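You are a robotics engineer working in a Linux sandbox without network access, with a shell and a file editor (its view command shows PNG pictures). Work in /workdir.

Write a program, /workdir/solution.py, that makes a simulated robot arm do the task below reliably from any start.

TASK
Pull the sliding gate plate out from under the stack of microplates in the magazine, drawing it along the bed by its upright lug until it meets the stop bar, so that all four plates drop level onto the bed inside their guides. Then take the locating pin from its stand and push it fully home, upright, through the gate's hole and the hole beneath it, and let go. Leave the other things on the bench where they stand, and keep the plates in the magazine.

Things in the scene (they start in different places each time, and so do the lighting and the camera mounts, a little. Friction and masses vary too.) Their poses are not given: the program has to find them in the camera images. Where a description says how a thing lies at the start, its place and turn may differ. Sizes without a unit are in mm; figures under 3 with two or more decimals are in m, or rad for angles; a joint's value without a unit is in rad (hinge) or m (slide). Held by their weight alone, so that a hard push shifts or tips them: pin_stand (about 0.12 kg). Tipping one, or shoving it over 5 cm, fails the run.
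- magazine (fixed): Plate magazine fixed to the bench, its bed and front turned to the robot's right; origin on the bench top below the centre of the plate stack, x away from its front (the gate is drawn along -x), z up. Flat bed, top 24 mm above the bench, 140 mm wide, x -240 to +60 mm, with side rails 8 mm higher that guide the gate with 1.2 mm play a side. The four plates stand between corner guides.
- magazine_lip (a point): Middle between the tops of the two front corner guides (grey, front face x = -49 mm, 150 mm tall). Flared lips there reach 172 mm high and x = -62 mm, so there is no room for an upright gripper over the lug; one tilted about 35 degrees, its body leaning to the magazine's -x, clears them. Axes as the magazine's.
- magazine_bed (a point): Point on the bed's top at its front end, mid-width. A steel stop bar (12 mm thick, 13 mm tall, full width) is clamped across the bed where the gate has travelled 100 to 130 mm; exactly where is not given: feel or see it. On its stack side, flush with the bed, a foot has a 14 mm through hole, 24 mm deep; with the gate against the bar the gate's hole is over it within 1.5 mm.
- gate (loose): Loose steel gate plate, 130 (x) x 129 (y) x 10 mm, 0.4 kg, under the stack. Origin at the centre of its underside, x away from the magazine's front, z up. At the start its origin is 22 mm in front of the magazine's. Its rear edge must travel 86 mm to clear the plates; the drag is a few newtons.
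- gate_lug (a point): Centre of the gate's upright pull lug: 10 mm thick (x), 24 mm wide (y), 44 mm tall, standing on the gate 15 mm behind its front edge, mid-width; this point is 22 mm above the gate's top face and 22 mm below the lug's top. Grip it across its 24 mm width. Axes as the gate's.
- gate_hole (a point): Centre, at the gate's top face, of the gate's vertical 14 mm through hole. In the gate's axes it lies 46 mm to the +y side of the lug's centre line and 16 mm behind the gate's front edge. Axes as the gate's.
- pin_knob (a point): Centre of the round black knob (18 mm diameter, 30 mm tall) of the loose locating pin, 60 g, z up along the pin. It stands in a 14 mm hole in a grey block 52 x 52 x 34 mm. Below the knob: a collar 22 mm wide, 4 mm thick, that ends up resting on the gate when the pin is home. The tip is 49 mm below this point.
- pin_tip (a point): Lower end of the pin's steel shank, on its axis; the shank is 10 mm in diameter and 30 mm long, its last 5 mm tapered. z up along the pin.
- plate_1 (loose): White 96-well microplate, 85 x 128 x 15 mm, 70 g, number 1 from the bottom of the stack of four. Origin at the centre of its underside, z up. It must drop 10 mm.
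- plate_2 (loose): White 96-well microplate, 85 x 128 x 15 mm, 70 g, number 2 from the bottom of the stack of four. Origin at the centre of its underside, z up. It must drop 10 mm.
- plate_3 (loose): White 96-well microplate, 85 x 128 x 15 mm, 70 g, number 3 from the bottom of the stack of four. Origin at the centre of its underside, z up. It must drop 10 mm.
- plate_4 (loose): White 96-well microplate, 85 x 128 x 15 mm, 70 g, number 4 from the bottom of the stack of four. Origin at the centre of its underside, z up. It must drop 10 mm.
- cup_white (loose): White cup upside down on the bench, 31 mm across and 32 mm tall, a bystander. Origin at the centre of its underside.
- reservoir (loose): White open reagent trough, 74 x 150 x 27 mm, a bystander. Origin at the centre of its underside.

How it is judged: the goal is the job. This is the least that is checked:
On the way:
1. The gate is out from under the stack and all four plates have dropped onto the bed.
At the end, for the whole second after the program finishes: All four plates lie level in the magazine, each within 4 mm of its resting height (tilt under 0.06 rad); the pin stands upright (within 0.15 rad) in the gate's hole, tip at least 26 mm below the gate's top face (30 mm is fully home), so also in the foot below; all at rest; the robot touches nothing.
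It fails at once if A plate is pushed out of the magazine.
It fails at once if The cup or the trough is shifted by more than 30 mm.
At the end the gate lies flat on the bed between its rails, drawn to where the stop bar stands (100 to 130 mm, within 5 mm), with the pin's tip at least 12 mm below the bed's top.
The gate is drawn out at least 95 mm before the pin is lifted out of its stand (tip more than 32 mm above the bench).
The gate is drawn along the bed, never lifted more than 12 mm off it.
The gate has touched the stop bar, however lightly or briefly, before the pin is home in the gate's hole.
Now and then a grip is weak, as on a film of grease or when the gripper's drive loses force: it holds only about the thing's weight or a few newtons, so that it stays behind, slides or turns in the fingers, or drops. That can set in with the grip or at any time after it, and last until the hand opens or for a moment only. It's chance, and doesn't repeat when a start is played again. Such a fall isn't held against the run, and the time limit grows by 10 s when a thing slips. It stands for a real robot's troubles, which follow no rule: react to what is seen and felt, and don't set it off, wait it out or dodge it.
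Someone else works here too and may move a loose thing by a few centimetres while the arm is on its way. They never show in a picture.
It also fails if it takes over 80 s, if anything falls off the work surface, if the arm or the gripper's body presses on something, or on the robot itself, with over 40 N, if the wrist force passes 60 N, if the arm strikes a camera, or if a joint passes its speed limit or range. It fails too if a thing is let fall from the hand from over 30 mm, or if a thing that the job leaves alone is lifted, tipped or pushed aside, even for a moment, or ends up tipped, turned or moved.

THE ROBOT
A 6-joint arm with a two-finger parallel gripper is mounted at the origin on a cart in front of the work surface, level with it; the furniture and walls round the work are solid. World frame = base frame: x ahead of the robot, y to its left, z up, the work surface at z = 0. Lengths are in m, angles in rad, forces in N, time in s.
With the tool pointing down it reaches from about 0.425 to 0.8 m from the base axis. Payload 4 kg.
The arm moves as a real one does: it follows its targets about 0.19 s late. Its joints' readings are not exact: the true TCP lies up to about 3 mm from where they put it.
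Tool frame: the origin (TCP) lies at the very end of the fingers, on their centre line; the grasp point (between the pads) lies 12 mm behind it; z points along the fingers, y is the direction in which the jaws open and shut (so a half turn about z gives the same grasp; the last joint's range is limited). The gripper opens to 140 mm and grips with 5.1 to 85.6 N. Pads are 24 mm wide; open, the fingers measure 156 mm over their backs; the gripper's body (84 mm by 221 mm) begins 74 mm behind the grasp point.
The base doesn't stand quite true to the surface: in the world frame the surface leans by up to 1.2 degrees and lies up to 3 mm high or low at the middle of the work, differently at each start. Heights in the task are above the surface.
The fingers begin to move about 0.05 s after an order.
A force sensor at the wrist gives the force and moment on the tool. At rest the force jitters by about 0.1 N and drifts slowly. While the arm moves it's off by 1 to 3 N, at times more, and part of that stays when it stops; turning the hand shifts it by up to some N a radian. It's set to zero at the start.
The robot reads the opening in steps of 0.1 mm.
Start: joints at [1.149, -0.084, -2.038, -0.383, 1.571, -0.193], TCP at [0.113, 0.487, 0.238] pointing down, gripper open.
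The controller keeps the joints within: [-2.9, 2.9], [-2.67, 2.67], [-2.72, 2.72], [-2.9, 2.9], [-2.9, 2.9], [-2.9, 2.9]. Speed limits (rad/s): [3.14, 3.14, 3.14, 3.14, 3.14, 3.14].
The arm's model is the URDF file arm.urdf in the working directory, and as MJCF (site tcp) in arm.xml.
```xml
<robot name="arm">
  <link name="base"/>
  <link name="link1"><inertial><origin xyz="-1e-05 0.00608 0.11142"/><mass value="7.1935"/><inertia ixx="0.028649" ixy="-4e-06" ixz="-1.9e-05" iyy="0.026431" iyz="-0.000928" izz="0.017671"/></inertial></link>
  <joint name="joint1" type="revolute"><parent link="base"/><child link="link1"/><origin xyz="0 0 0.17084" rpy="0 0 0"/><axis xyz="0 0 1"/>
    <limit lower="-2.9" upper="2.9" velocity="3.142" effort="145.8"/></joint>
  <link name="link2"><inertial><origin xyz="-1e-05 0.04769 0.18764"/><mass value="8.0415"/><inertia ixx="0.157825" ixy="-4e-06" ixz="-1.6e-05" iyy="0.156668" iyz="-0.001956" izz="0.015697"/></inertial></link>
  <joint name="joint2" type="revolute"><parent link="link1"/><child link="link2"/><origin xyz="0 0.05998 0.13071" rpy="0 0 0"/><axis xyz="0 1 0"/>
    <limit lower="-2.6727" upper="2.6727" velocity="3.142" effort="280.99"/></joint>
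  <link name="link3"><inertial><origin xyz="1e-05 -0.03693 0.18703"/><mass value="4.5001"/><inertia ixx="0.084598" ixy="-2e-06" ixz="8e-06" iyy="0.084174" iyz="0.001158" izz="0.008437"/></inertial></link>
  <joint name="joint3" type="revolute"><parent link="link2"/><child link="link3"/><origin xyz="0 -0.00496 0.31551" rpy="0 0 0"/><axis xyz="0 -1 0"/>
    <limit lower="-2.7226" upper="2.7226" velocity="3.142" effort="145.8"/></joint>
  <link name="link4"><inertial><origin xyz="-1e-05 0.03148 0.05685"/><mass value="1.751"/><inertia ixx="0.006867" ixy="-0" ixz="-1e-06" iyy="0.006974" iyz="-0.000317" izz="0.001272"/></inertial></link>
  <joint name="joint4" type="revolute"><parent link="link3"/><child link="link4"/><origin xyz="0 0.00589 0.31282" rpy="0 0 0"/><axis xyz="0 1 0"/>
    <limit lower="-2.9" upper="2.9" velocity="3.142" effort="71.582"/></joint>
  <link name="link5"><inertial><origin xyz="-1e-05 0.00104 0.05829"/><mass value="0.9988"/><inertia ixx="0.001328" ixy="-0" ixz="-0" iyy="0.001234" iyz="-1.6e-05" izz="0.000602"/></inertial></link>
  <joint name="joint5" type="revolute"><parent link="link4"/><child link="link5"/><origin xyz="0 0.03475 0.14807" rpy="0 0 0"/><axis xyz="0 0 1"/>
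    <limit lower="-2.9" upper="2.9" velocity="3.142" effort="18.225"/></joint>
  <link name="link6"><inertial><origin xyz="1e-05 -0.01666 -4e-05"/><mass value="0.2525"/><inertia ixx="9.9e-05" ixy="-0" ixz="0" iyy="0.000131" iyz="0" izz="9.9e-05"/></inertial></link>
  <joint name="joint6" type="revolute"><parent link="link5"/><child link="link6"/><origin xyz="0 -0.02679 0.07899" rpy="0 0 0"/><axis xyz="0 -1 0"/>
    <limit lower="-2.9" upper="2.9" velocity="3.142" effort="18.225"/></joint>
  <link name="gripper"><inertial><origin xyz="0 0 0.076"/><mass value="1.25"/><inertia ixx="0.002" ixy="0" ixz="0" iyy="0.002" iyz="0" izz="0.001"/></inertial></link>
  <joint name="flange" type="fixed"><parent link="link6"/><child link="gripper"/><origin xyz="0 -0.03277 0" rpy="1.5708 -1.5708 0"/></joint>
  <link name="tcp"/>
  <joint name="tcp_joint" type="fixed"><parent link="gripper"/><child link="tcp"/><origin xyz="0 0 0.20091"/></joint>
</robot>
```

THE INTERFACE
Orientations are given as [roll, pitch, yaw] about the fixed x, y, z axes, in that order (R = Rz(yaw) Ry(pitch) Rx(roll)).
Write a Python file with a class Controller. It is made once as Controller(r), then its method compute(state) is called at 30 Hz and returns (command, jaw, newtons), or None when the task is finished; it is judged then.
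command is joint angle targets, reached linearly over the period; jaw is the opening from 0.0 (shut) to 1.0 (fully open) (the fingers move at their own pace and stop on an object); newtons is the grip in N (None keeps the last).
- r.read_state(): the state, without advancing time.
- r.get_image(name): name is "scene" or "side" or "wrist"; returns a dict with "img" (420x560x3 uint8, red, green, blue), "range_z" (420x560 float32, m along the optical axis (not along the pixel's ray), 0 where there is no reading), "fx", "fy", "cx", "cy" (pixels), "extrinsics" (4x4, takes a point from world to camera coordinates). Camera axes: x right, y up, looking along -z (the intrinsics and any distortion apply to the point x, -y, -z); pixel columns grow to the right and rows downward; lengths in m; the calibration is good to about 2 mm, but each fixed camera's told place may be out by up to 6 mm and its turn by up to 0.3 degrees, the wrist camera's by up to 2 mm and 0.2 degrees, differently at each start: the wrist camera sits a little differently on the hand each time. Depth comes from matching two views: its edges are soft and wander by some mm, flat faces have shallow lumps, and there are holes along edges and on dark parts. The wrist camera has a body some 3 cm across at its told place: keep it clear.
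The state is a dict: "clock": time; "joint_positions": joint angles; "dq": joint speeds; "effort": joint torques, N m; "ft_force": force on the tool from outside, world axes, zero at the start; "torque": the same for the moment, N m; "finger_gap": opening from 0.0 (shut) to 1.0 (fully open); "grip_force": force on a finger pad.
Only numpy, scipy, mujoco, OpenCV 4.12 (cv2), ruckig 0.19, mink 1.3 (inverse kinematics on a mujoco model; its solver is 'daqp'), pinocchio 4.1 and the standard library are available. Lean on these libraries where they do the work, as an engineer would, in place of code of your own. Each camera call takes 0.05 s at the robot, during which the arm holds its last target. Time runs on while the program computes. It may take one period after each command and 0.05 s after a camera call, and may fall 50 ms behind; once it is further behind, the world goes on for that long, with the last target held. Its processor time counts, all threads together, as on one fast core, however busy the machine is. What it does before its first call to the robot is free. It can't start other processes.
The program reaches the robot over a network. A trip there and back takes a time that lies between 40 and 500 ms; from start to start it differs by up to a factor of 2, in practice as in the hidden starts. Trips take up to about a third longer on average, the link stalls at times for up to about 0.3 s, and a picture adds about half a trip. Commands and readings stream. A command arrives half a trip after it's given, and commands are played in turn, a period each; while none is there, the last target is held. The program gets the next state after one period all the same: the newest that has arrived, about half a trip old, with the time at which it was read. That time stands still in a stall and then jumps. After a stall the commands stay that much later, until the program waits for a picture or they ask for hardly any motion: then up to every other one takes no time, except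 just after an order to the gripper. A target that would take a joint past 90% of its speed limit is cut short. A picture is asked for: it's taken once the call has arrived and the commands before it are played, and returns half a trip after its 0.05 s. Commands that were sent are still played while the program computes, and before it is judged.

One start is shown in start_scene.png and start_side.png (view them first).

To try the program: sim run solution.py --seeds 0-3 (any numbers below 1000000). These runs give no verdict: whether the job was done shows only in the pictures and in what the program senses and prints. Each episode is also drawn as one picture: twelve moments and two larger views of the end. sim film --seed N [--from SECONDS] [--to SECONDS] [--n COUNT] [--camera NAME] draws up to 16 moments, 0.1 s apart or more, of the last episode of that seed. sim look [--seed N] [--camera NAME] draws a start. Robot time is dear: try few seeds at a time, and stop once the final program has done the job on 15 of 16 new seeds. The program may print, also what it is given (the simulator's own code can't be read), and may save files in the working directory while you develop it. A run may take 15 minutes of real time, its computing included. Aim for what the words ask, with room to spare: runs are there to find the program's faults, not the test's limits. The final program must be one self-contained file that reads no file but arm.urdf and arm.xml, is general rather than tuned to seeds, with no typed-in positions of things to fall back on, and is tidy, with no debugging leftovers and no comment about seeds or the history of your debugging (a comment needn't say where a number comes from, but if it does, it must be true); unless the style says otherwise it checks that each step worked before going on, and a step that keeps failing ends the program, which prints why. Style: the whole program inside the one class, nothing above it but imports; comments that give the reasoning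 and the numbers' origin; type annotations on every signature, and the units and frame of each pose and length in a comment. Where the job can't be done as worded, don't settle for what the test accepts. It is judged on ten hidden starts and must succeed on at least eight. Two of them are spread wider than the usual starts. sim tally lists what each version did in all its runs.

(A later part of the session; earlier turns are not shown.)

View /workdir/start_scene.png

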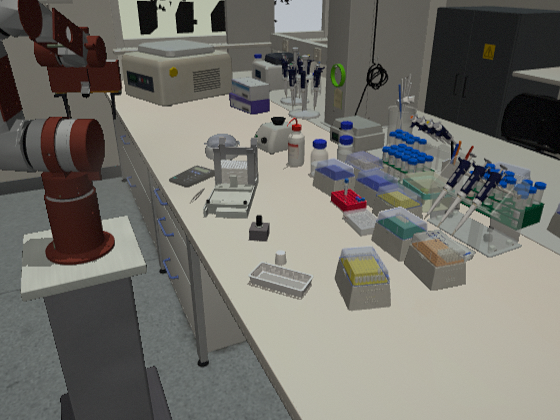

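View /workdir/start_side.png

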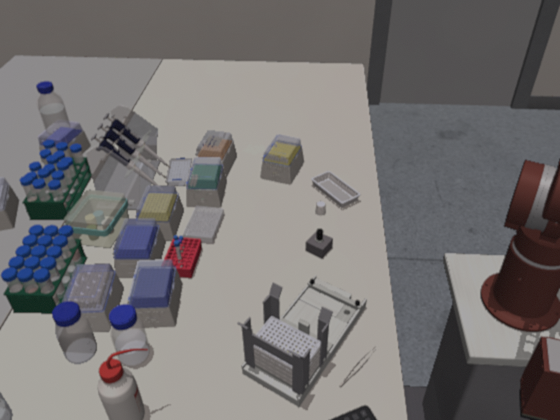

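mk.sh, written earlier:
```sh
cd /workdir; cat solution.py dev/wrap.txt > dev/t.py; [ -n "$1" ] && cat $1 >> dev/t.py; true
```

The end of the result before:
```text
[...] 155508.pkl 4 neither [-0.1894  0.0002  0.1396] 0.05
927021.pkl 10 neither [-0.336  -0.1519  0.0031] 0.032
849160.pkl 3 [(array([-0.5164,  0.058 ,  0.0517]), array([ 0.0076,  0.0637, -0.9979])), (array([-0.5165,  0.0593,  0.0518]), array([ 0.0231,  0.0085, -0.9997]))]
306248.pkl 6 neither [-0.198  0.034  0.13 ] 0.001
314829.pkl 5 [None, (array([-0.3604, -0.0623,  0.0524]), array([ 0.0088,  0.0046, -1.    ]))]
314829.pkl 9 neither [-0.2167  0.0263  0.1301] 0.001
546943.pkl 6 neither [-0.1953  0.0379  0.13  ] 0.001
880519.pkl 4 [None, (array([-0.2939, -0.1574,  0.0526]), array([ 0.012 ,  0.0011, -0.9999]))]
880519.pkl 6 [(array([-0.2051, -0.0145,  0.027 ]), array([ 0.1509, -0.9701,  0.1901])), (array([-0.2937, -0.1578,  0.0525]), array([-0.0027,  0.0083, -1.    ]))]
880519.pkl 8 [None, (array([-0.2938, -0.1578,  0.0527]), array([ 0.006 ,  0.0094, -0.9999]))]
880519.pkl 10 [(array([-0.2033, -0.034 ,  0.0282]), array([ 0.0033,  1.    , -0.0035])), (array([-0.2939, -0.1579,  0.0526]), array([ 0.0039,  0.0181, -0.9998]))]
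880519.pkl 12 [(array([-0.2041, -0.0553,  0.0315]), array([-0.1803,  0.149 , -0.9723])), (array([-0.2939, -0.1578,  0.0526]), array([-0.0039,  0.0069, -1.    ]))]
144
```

```bash
cd /workdir; awk 'length>100{print FILENAME": "FNR}' solution.py; sim run solution.py --seeds 100-107 | grep -v printed
```

```text
seed 100: ran (35.81 s, 0.83 s of it while the program computed)
  peaks (forces smoothed over 0.04 s; joint_speed as a share of its limit): {'wrist_N': 18.04, 'joint_speed': 0.43}
    The gate is at the bar; the stack dropped 10.0 mm, tilt 0.004.
    The pin is home, its tip 29.9 mm below the gate's top.
    Done.
seed 101: ran (37.79 s, 0.85 s of it while the program computed)
  peaks (forces smoothed over 0.04 s; joint_speed as a share of its limit): {'wrist_N': 15.97, 'joint_speed': 0.32}
    The gate is at the bar; the stack dropped 10.0 mm, tilt 0.003.
    The pin is home, its tip 30.0 mm below the gate's top.
    Done.
seed 102: ran (43.26 s, 0.77 s of it while the program computed)
  peaks (forces smoothed over 0.04 s; joint_speed as a share of its limit): {'wrist_N': 14.26, 'joint_speed': 0.49}
    The gate is not yet against the bar (109 mm to go).
    The gate is at the bar; the stack dropped 10.0 mm, tilt 0.003.
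    The pin is home, its tip 29.9 mm below the gate's top.
    Done.
seed 103: ran (34.41 s, 0.88 s of it while the program computed)
  peaks (forces smoothed over 0.04 s; joint_speed as a share of its limit): {'wrist_N': 12.52, 'joint_speed': 0.33}
    The gate is at the bar; the stack dropped 9.8 mm, tilt 0.005.
    The pin is home, its tip 30.5 mm below the gate's top.
    Done.
seed 104: ran (35.05 s, 0.81 s of it while the program computed)
  peaks (forces smoothed over 0.04 s; joint_speed as a share of its limit): {'wrist_N': 17.54, 'joint_speed': 0.36}
    The gate is at the bar; the stack dropped 9.7 mm, tilt 0.003.
    The pin is home, its tip 30.2 mm below the gate's top.
    Done.
seed 105: ran (35.51 s, 0.82 s of it while the program computed)
  peaks (forces smoothed over 0.04 s; joint_speed as a share of its limit): {'wrist_N': 15.6, 'joint_speed': 0.32}
    The gate is at the bar; the stack dropped 9.8 mm, tilt 0.005.
    The pin is home, its tip 29.9 mm below the gate's top.
    Done.
seed 106: ran (38.23 s, 1.08 s of it while the program computed)
  peaks (forces smoothed over 0.04 s; joint_speed as a share of its limit): {'wrist_N': 16.59, 'joint_speed': 0.32}
    The gate is at the bar; the stack dropped 9.9 mm, tilt 0.003.
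    The pin is home, its tip 30.2 mm below the gate's top.
    Done.
seed 107: ran (36.07 s, 0.82 s of it while the program computed)
  peaks (forces smoothed over 0.04 s; joint_speed as a share of its limit): {'wrist_N': 14.27, 'joint_speed': 0.32}
    The gate is at the bar; the stack dropped 9.8 mm, tilt 0.005.
    The pin is home, its tip 30.1 mm below the gate's top.
    Done.
seed 100 drawn, picture: /workdir/pics/film_49_100.png
seed 101 drawn, picture: /workdir/pics/film_49_101.png
seed 102 drawn, picture: /workdir/pics/film_49_102.png
seed 103 drawn, picture: /workdir/pics/film_49_103.png
seed 104 drawn, picture: /workdir/pics/film_49_104.png
seed 105 drawn, picture: /workdir/pics/film_49_105.png
seed 106 drawn, picture: /workdir/pics/film_49_106.png
seed 107 drawn, picture: /workdir/pics/film_49_107.png
8 run
```

```bash
cd /workdir; sim run solution.py --seeds 108-115 | grep -v -e printed -e drawn; python3 - <<'E'
import cv2,glob,numpy as np
for n,r in enumerate((range(100,108),range(108,116))):
    t=[]
    for s in r:
        I=cv2.imread(glob.glob('pics/film_*_%d.png'%s)[0]);first=cv2.resize(I[:225,:300][60:225,60:280],(300,225));last=cv2.resize(I[450:675,900:][60:225,60:280],(300,225))
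        x=np.hstack([np.vstack([first,last]),I[675:1125,100:500],I[675:1125,750:1150]]);cv2.putText(x,str(s),(5,25),0,.8,(0,255,255),2);t.append(x)
    cv2.imwrite('pics/end%d.png'%n,np.vstack([np.hstack(t[i:i+2]) for i in range(0,8,2)]))
E
```

View /workdir/pics/end0.png

View /workdir/pics/end1.png

```text
seed 108: ran (33.82 s, 0.85 s of it while the program computed)
  peaks (forces smoothed over 0.04 s; joint_speed as a share of its limit): {'wrist_N': 18.02, 'joint_speed': 0.32}
    The gate is at the bar; the stack dropped 9.8 mm, tilt 0.001.
    The pin is home, its tip 30.2 mm below the gate's top.
    Done.
seed 109: ran (35.07 s, 0.84 s of it while the program computed)
  peaks (forces smoothed over 0.04 s; joint_speed as a share of its limit): {'wrist_N': 17.18, 'joint_speed': 0.32}
    The gate is at the bar; the stack dropped 9.6 mm, tilt 0.003.
    The pin is home, its tip 30.4 mm below the gate's top.
    Done.
seed 110: ran (36.48 s, 0.86 s of it while the program computed)
  peaks (forces smoothed over 0.04 s; joint_speed as a share of its limit): {'wrist_N': 20.3, 'joint_speed': 0.32}
    The gate is at the bar; the stack dropped 9.7 mm, tilt 0.005.
    The pin is home, its tip 30.3 mm below the gate's top.
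    Done.
seed 111: ran (34.94 s, 0.85 s of it while the program computed)
  peaks (forces smoothed over 0.04 s; joint_speed as a share of its limit): {'wrist_N': 12.18, 'joint_speed': 0.32}
    The gate is at the bar; the stack dropped 9.8 mm, tilt 0.004.
    The pin is home, its tip 30.3 mm below the gate's top.
    Done.
seed 112: ran (16.97 s, 0.43 s of it while the program computed)
  peaks (forces smoothed over 0.04 s; joint_speed as a share of its limit): {'wrist_N': 17.0, 'joint_speed': 0.53}
    Stopped: the gate's lug is not to be seen.
seed 113: ran (36.63 s, 0.79 s of it while the program computed)
  peaks (forces smoothed over 0.04 s; joint_speed as a share of its limit): {'wrist_N': 12.51, 'joint_speed': 0.32}
    The gate is at the bar; the stack dropped 9.7 mm, tilt 0.002.
    The pin is home, its tip 30.4 mm below the gate's top.
    Done.
seed 114: ran (42.08 s, 1.13 s of it while the program computed)
  peaks (forces smoothed over 0.04 s; joint_speed as a share of its limit): {'wrist_N': 12.0, 'joint_speed': 0.32}
    The gate is at the bar; the stack dropped 9.8 mm, tilt 0.002.
    The pin slipped out of the fingers.
    The pin is home, its tip 30.3 mm below the gate's top.
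    Done.
seed 115: ran (36.86 s, 0.85 s of it while the program computed)
  peaks (forces smoothed over 0.04 s; joint_speed as a share of its limit): {'wrist_N': 12.82, 'joint_speed': 0.33}
    The gate is at the bar; the stack dropped 9.7 mm, tilt 0.001.
    The pin is home, its tip 30.2 mm below the gate's top.
    Done.
8 run
```

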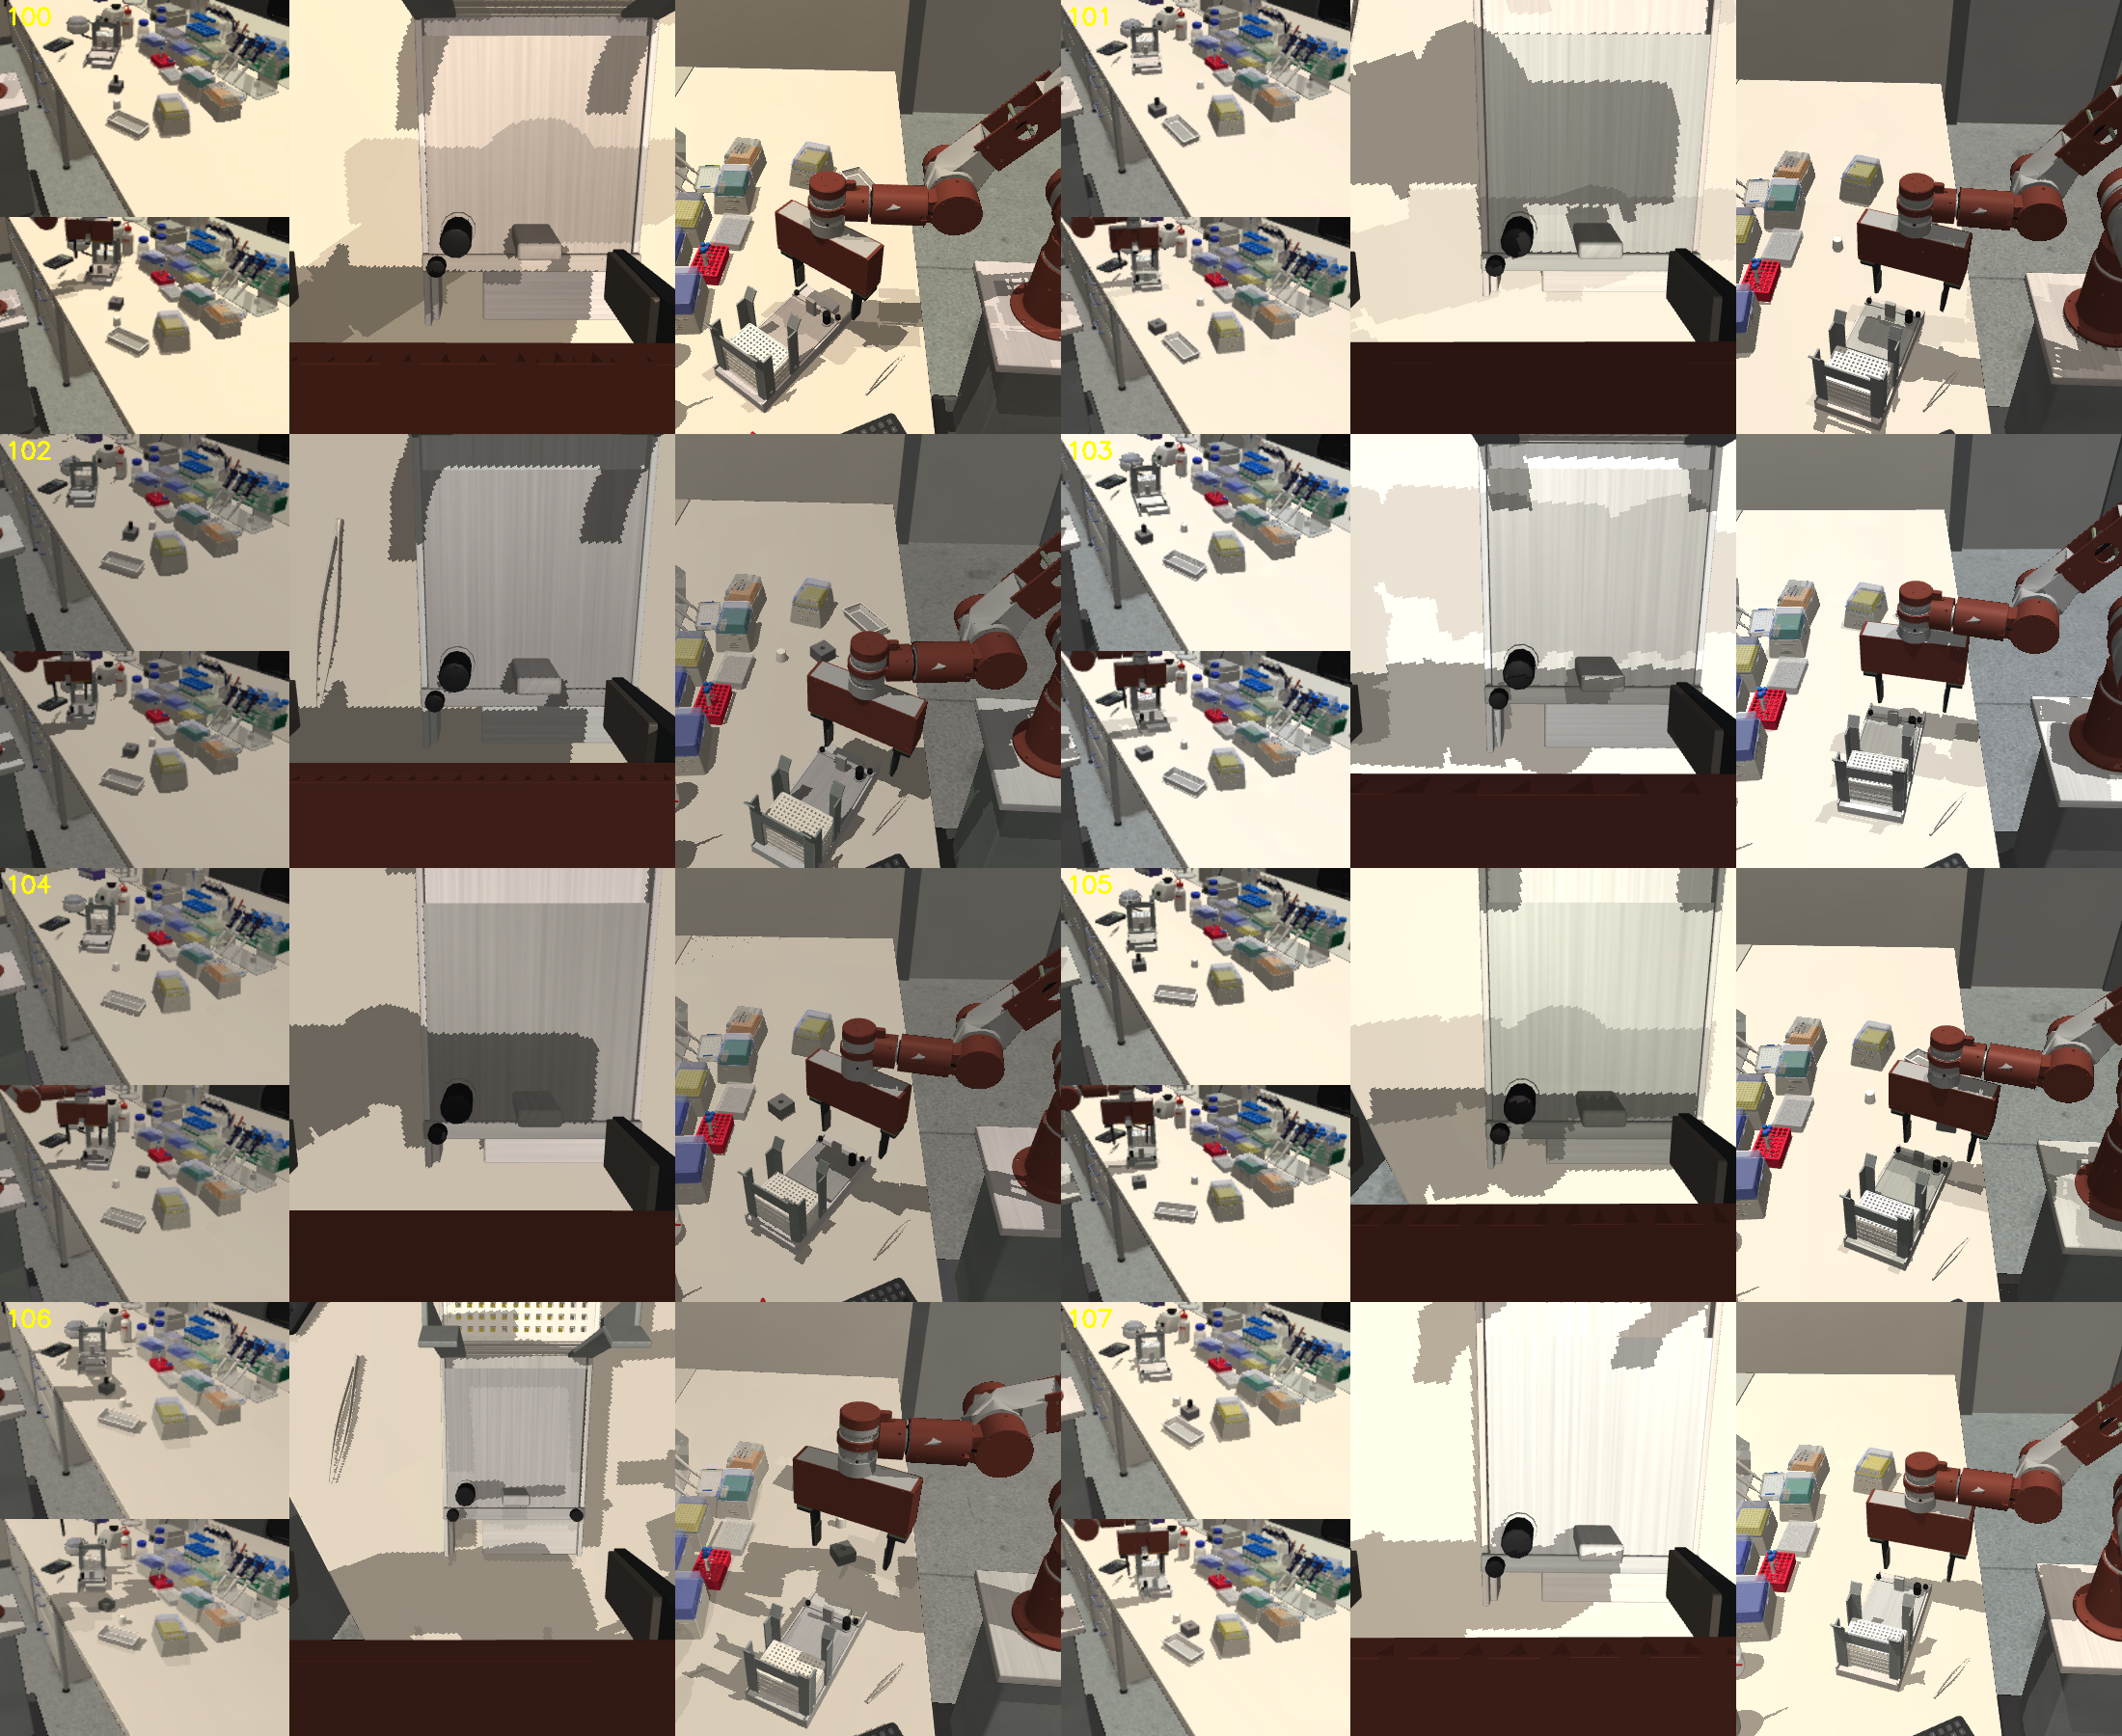

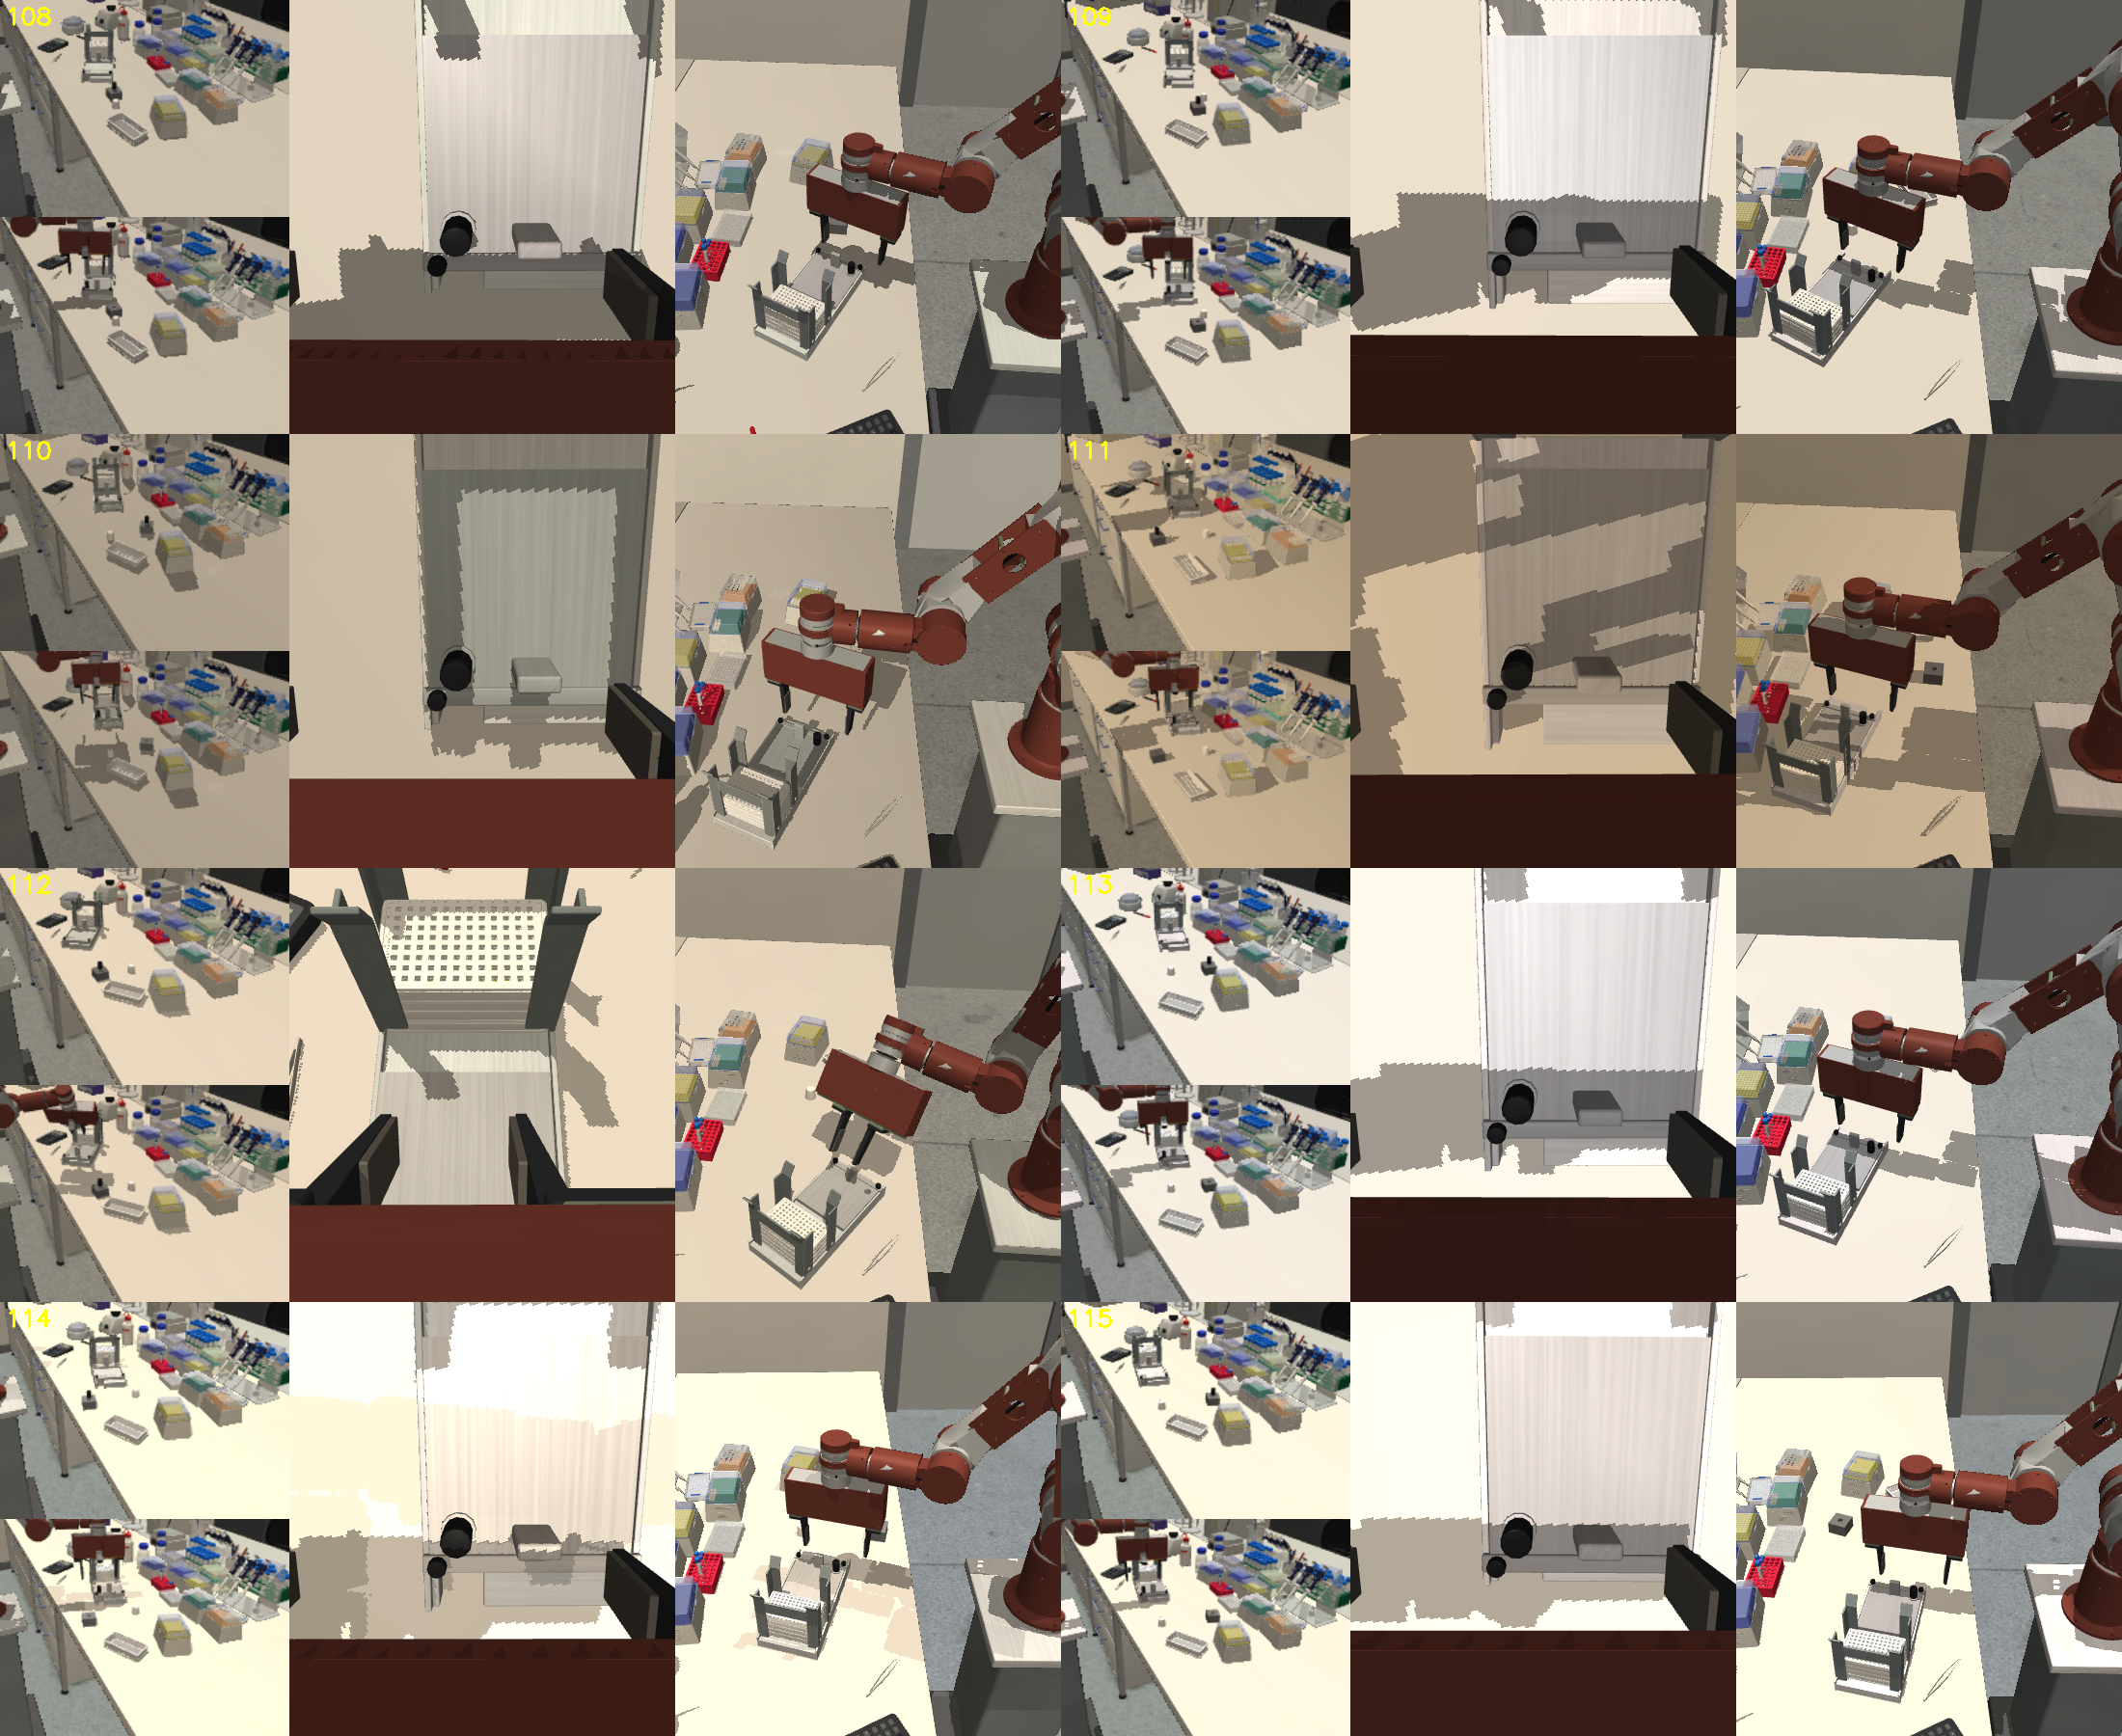

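```bash
cd /workdir; sh dev/mk.sh; sim run dev/t.py --seeds 106,112 | grep -v -e _held
```

```text
seed 106: ran (49.0 s, 1.48 s of it while the program computed)
  peaks (forces smoothed over 0.04 s; joint_speed as a share of its limit): {'wrist_N': 16.73, 'joint_speed': 0.33}
  printed:
    4.6 _find_lug [-66.4  -0.2  77.8] (0.00)
    4.6 _survey [-166.    46.1   23.7] [-66.4  -0.2  77.8] (0.02)
    6.3 _find_lug [-66.8  -0.2  76.9] (0.00)
    6.3 _stack_top 89.7 2.5 (0.01)
    8.2 _grip True [-60.   -0.4  47.3] gap 23.8 shift 0.3
    11.9 _press True [-161.4    0.8   48. ] gap 23.8 shift 0.3
    14.4 _find_lug [-168.1    1.4   76.9] (0.00)
    14.4 _stack_top 79.8 5.8 (0.01)
    The gate is at the bar; the stack dropped 9.9 mm, tilt 0.006.
    17.0 _find_pin [-404.3  -67.6   52.9] [  11.    -3.2 -999.9] (0.12)
    18.1 _find_pin [-404.2  -67.8   52.9] [  11.2    6.9 -999.9] (0.13)
    20.3 _find_pin [-404.1  -67.9   52.7] [    1.8    -6.2 -1000. ] (0.15)
    20.9 _grip True [-404.2  -67.8   42.9] gap 17.3 shift 0.3
    25.7 _find_hole [-166.1   47.2   33.8] (0.00)
    32.6 _press True [-165.6   45.9   42.8] gap 17.3 shift 0.3
    34.6 _find_pin None (0.13)
    36.6 _find_pin [ -4.6 224.3   3.2] [547.6 835.4 -48.5] (0.21)
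    40.5 _find_pin None (0.05)
    The pin could not be gripped where it was seen.
    43.2 _find_pin None (0.16)
    45.2 _find_pin None (0.05)
    47.4 _find_pin [-165.7   48.9   53. ] [ -25.8  -58.8 -997.9] (0.27)
    The pin is home, its tip 30.0 mm below the gate's top.
    Done.
    data/r_1799223387017.pkl
seed 112: ran (16.98 s, 0.42 s of it while the program computed)
  peaks (forces smoothed over 0.04 s; joint_speed as a share of its limit): {'wrist_N': 16.78, 'joint_speed': 0.53}
  printed:
    4.3 _find_lug [-63.9   0.   77.8] (0.00)
    4.3 _survey [-190.1   45.7   23.5] [-63.9   0.   77.8] (0.03)
    6.4 _find_lug [-64.2  -0.3  76.7] (0.00)
    6.4 _stack_top 89.5 3.0 (0.00)
    8.3 _grip True [-57.3  -0.4  47. ] gap 23.8 shift -0.5
    12.4 _press True [-185.4    1.1   47.5] gap 23.8 shift -0.5
    Stopped: the gate's lug is not to be seen.
    data/r_1799223348426.pkl
seed 106 drawn, picture: /workdir/pics/film_59_106.png
seed 112 drawn, picture: /workdir/pics/film_59_112.png
2 run
```

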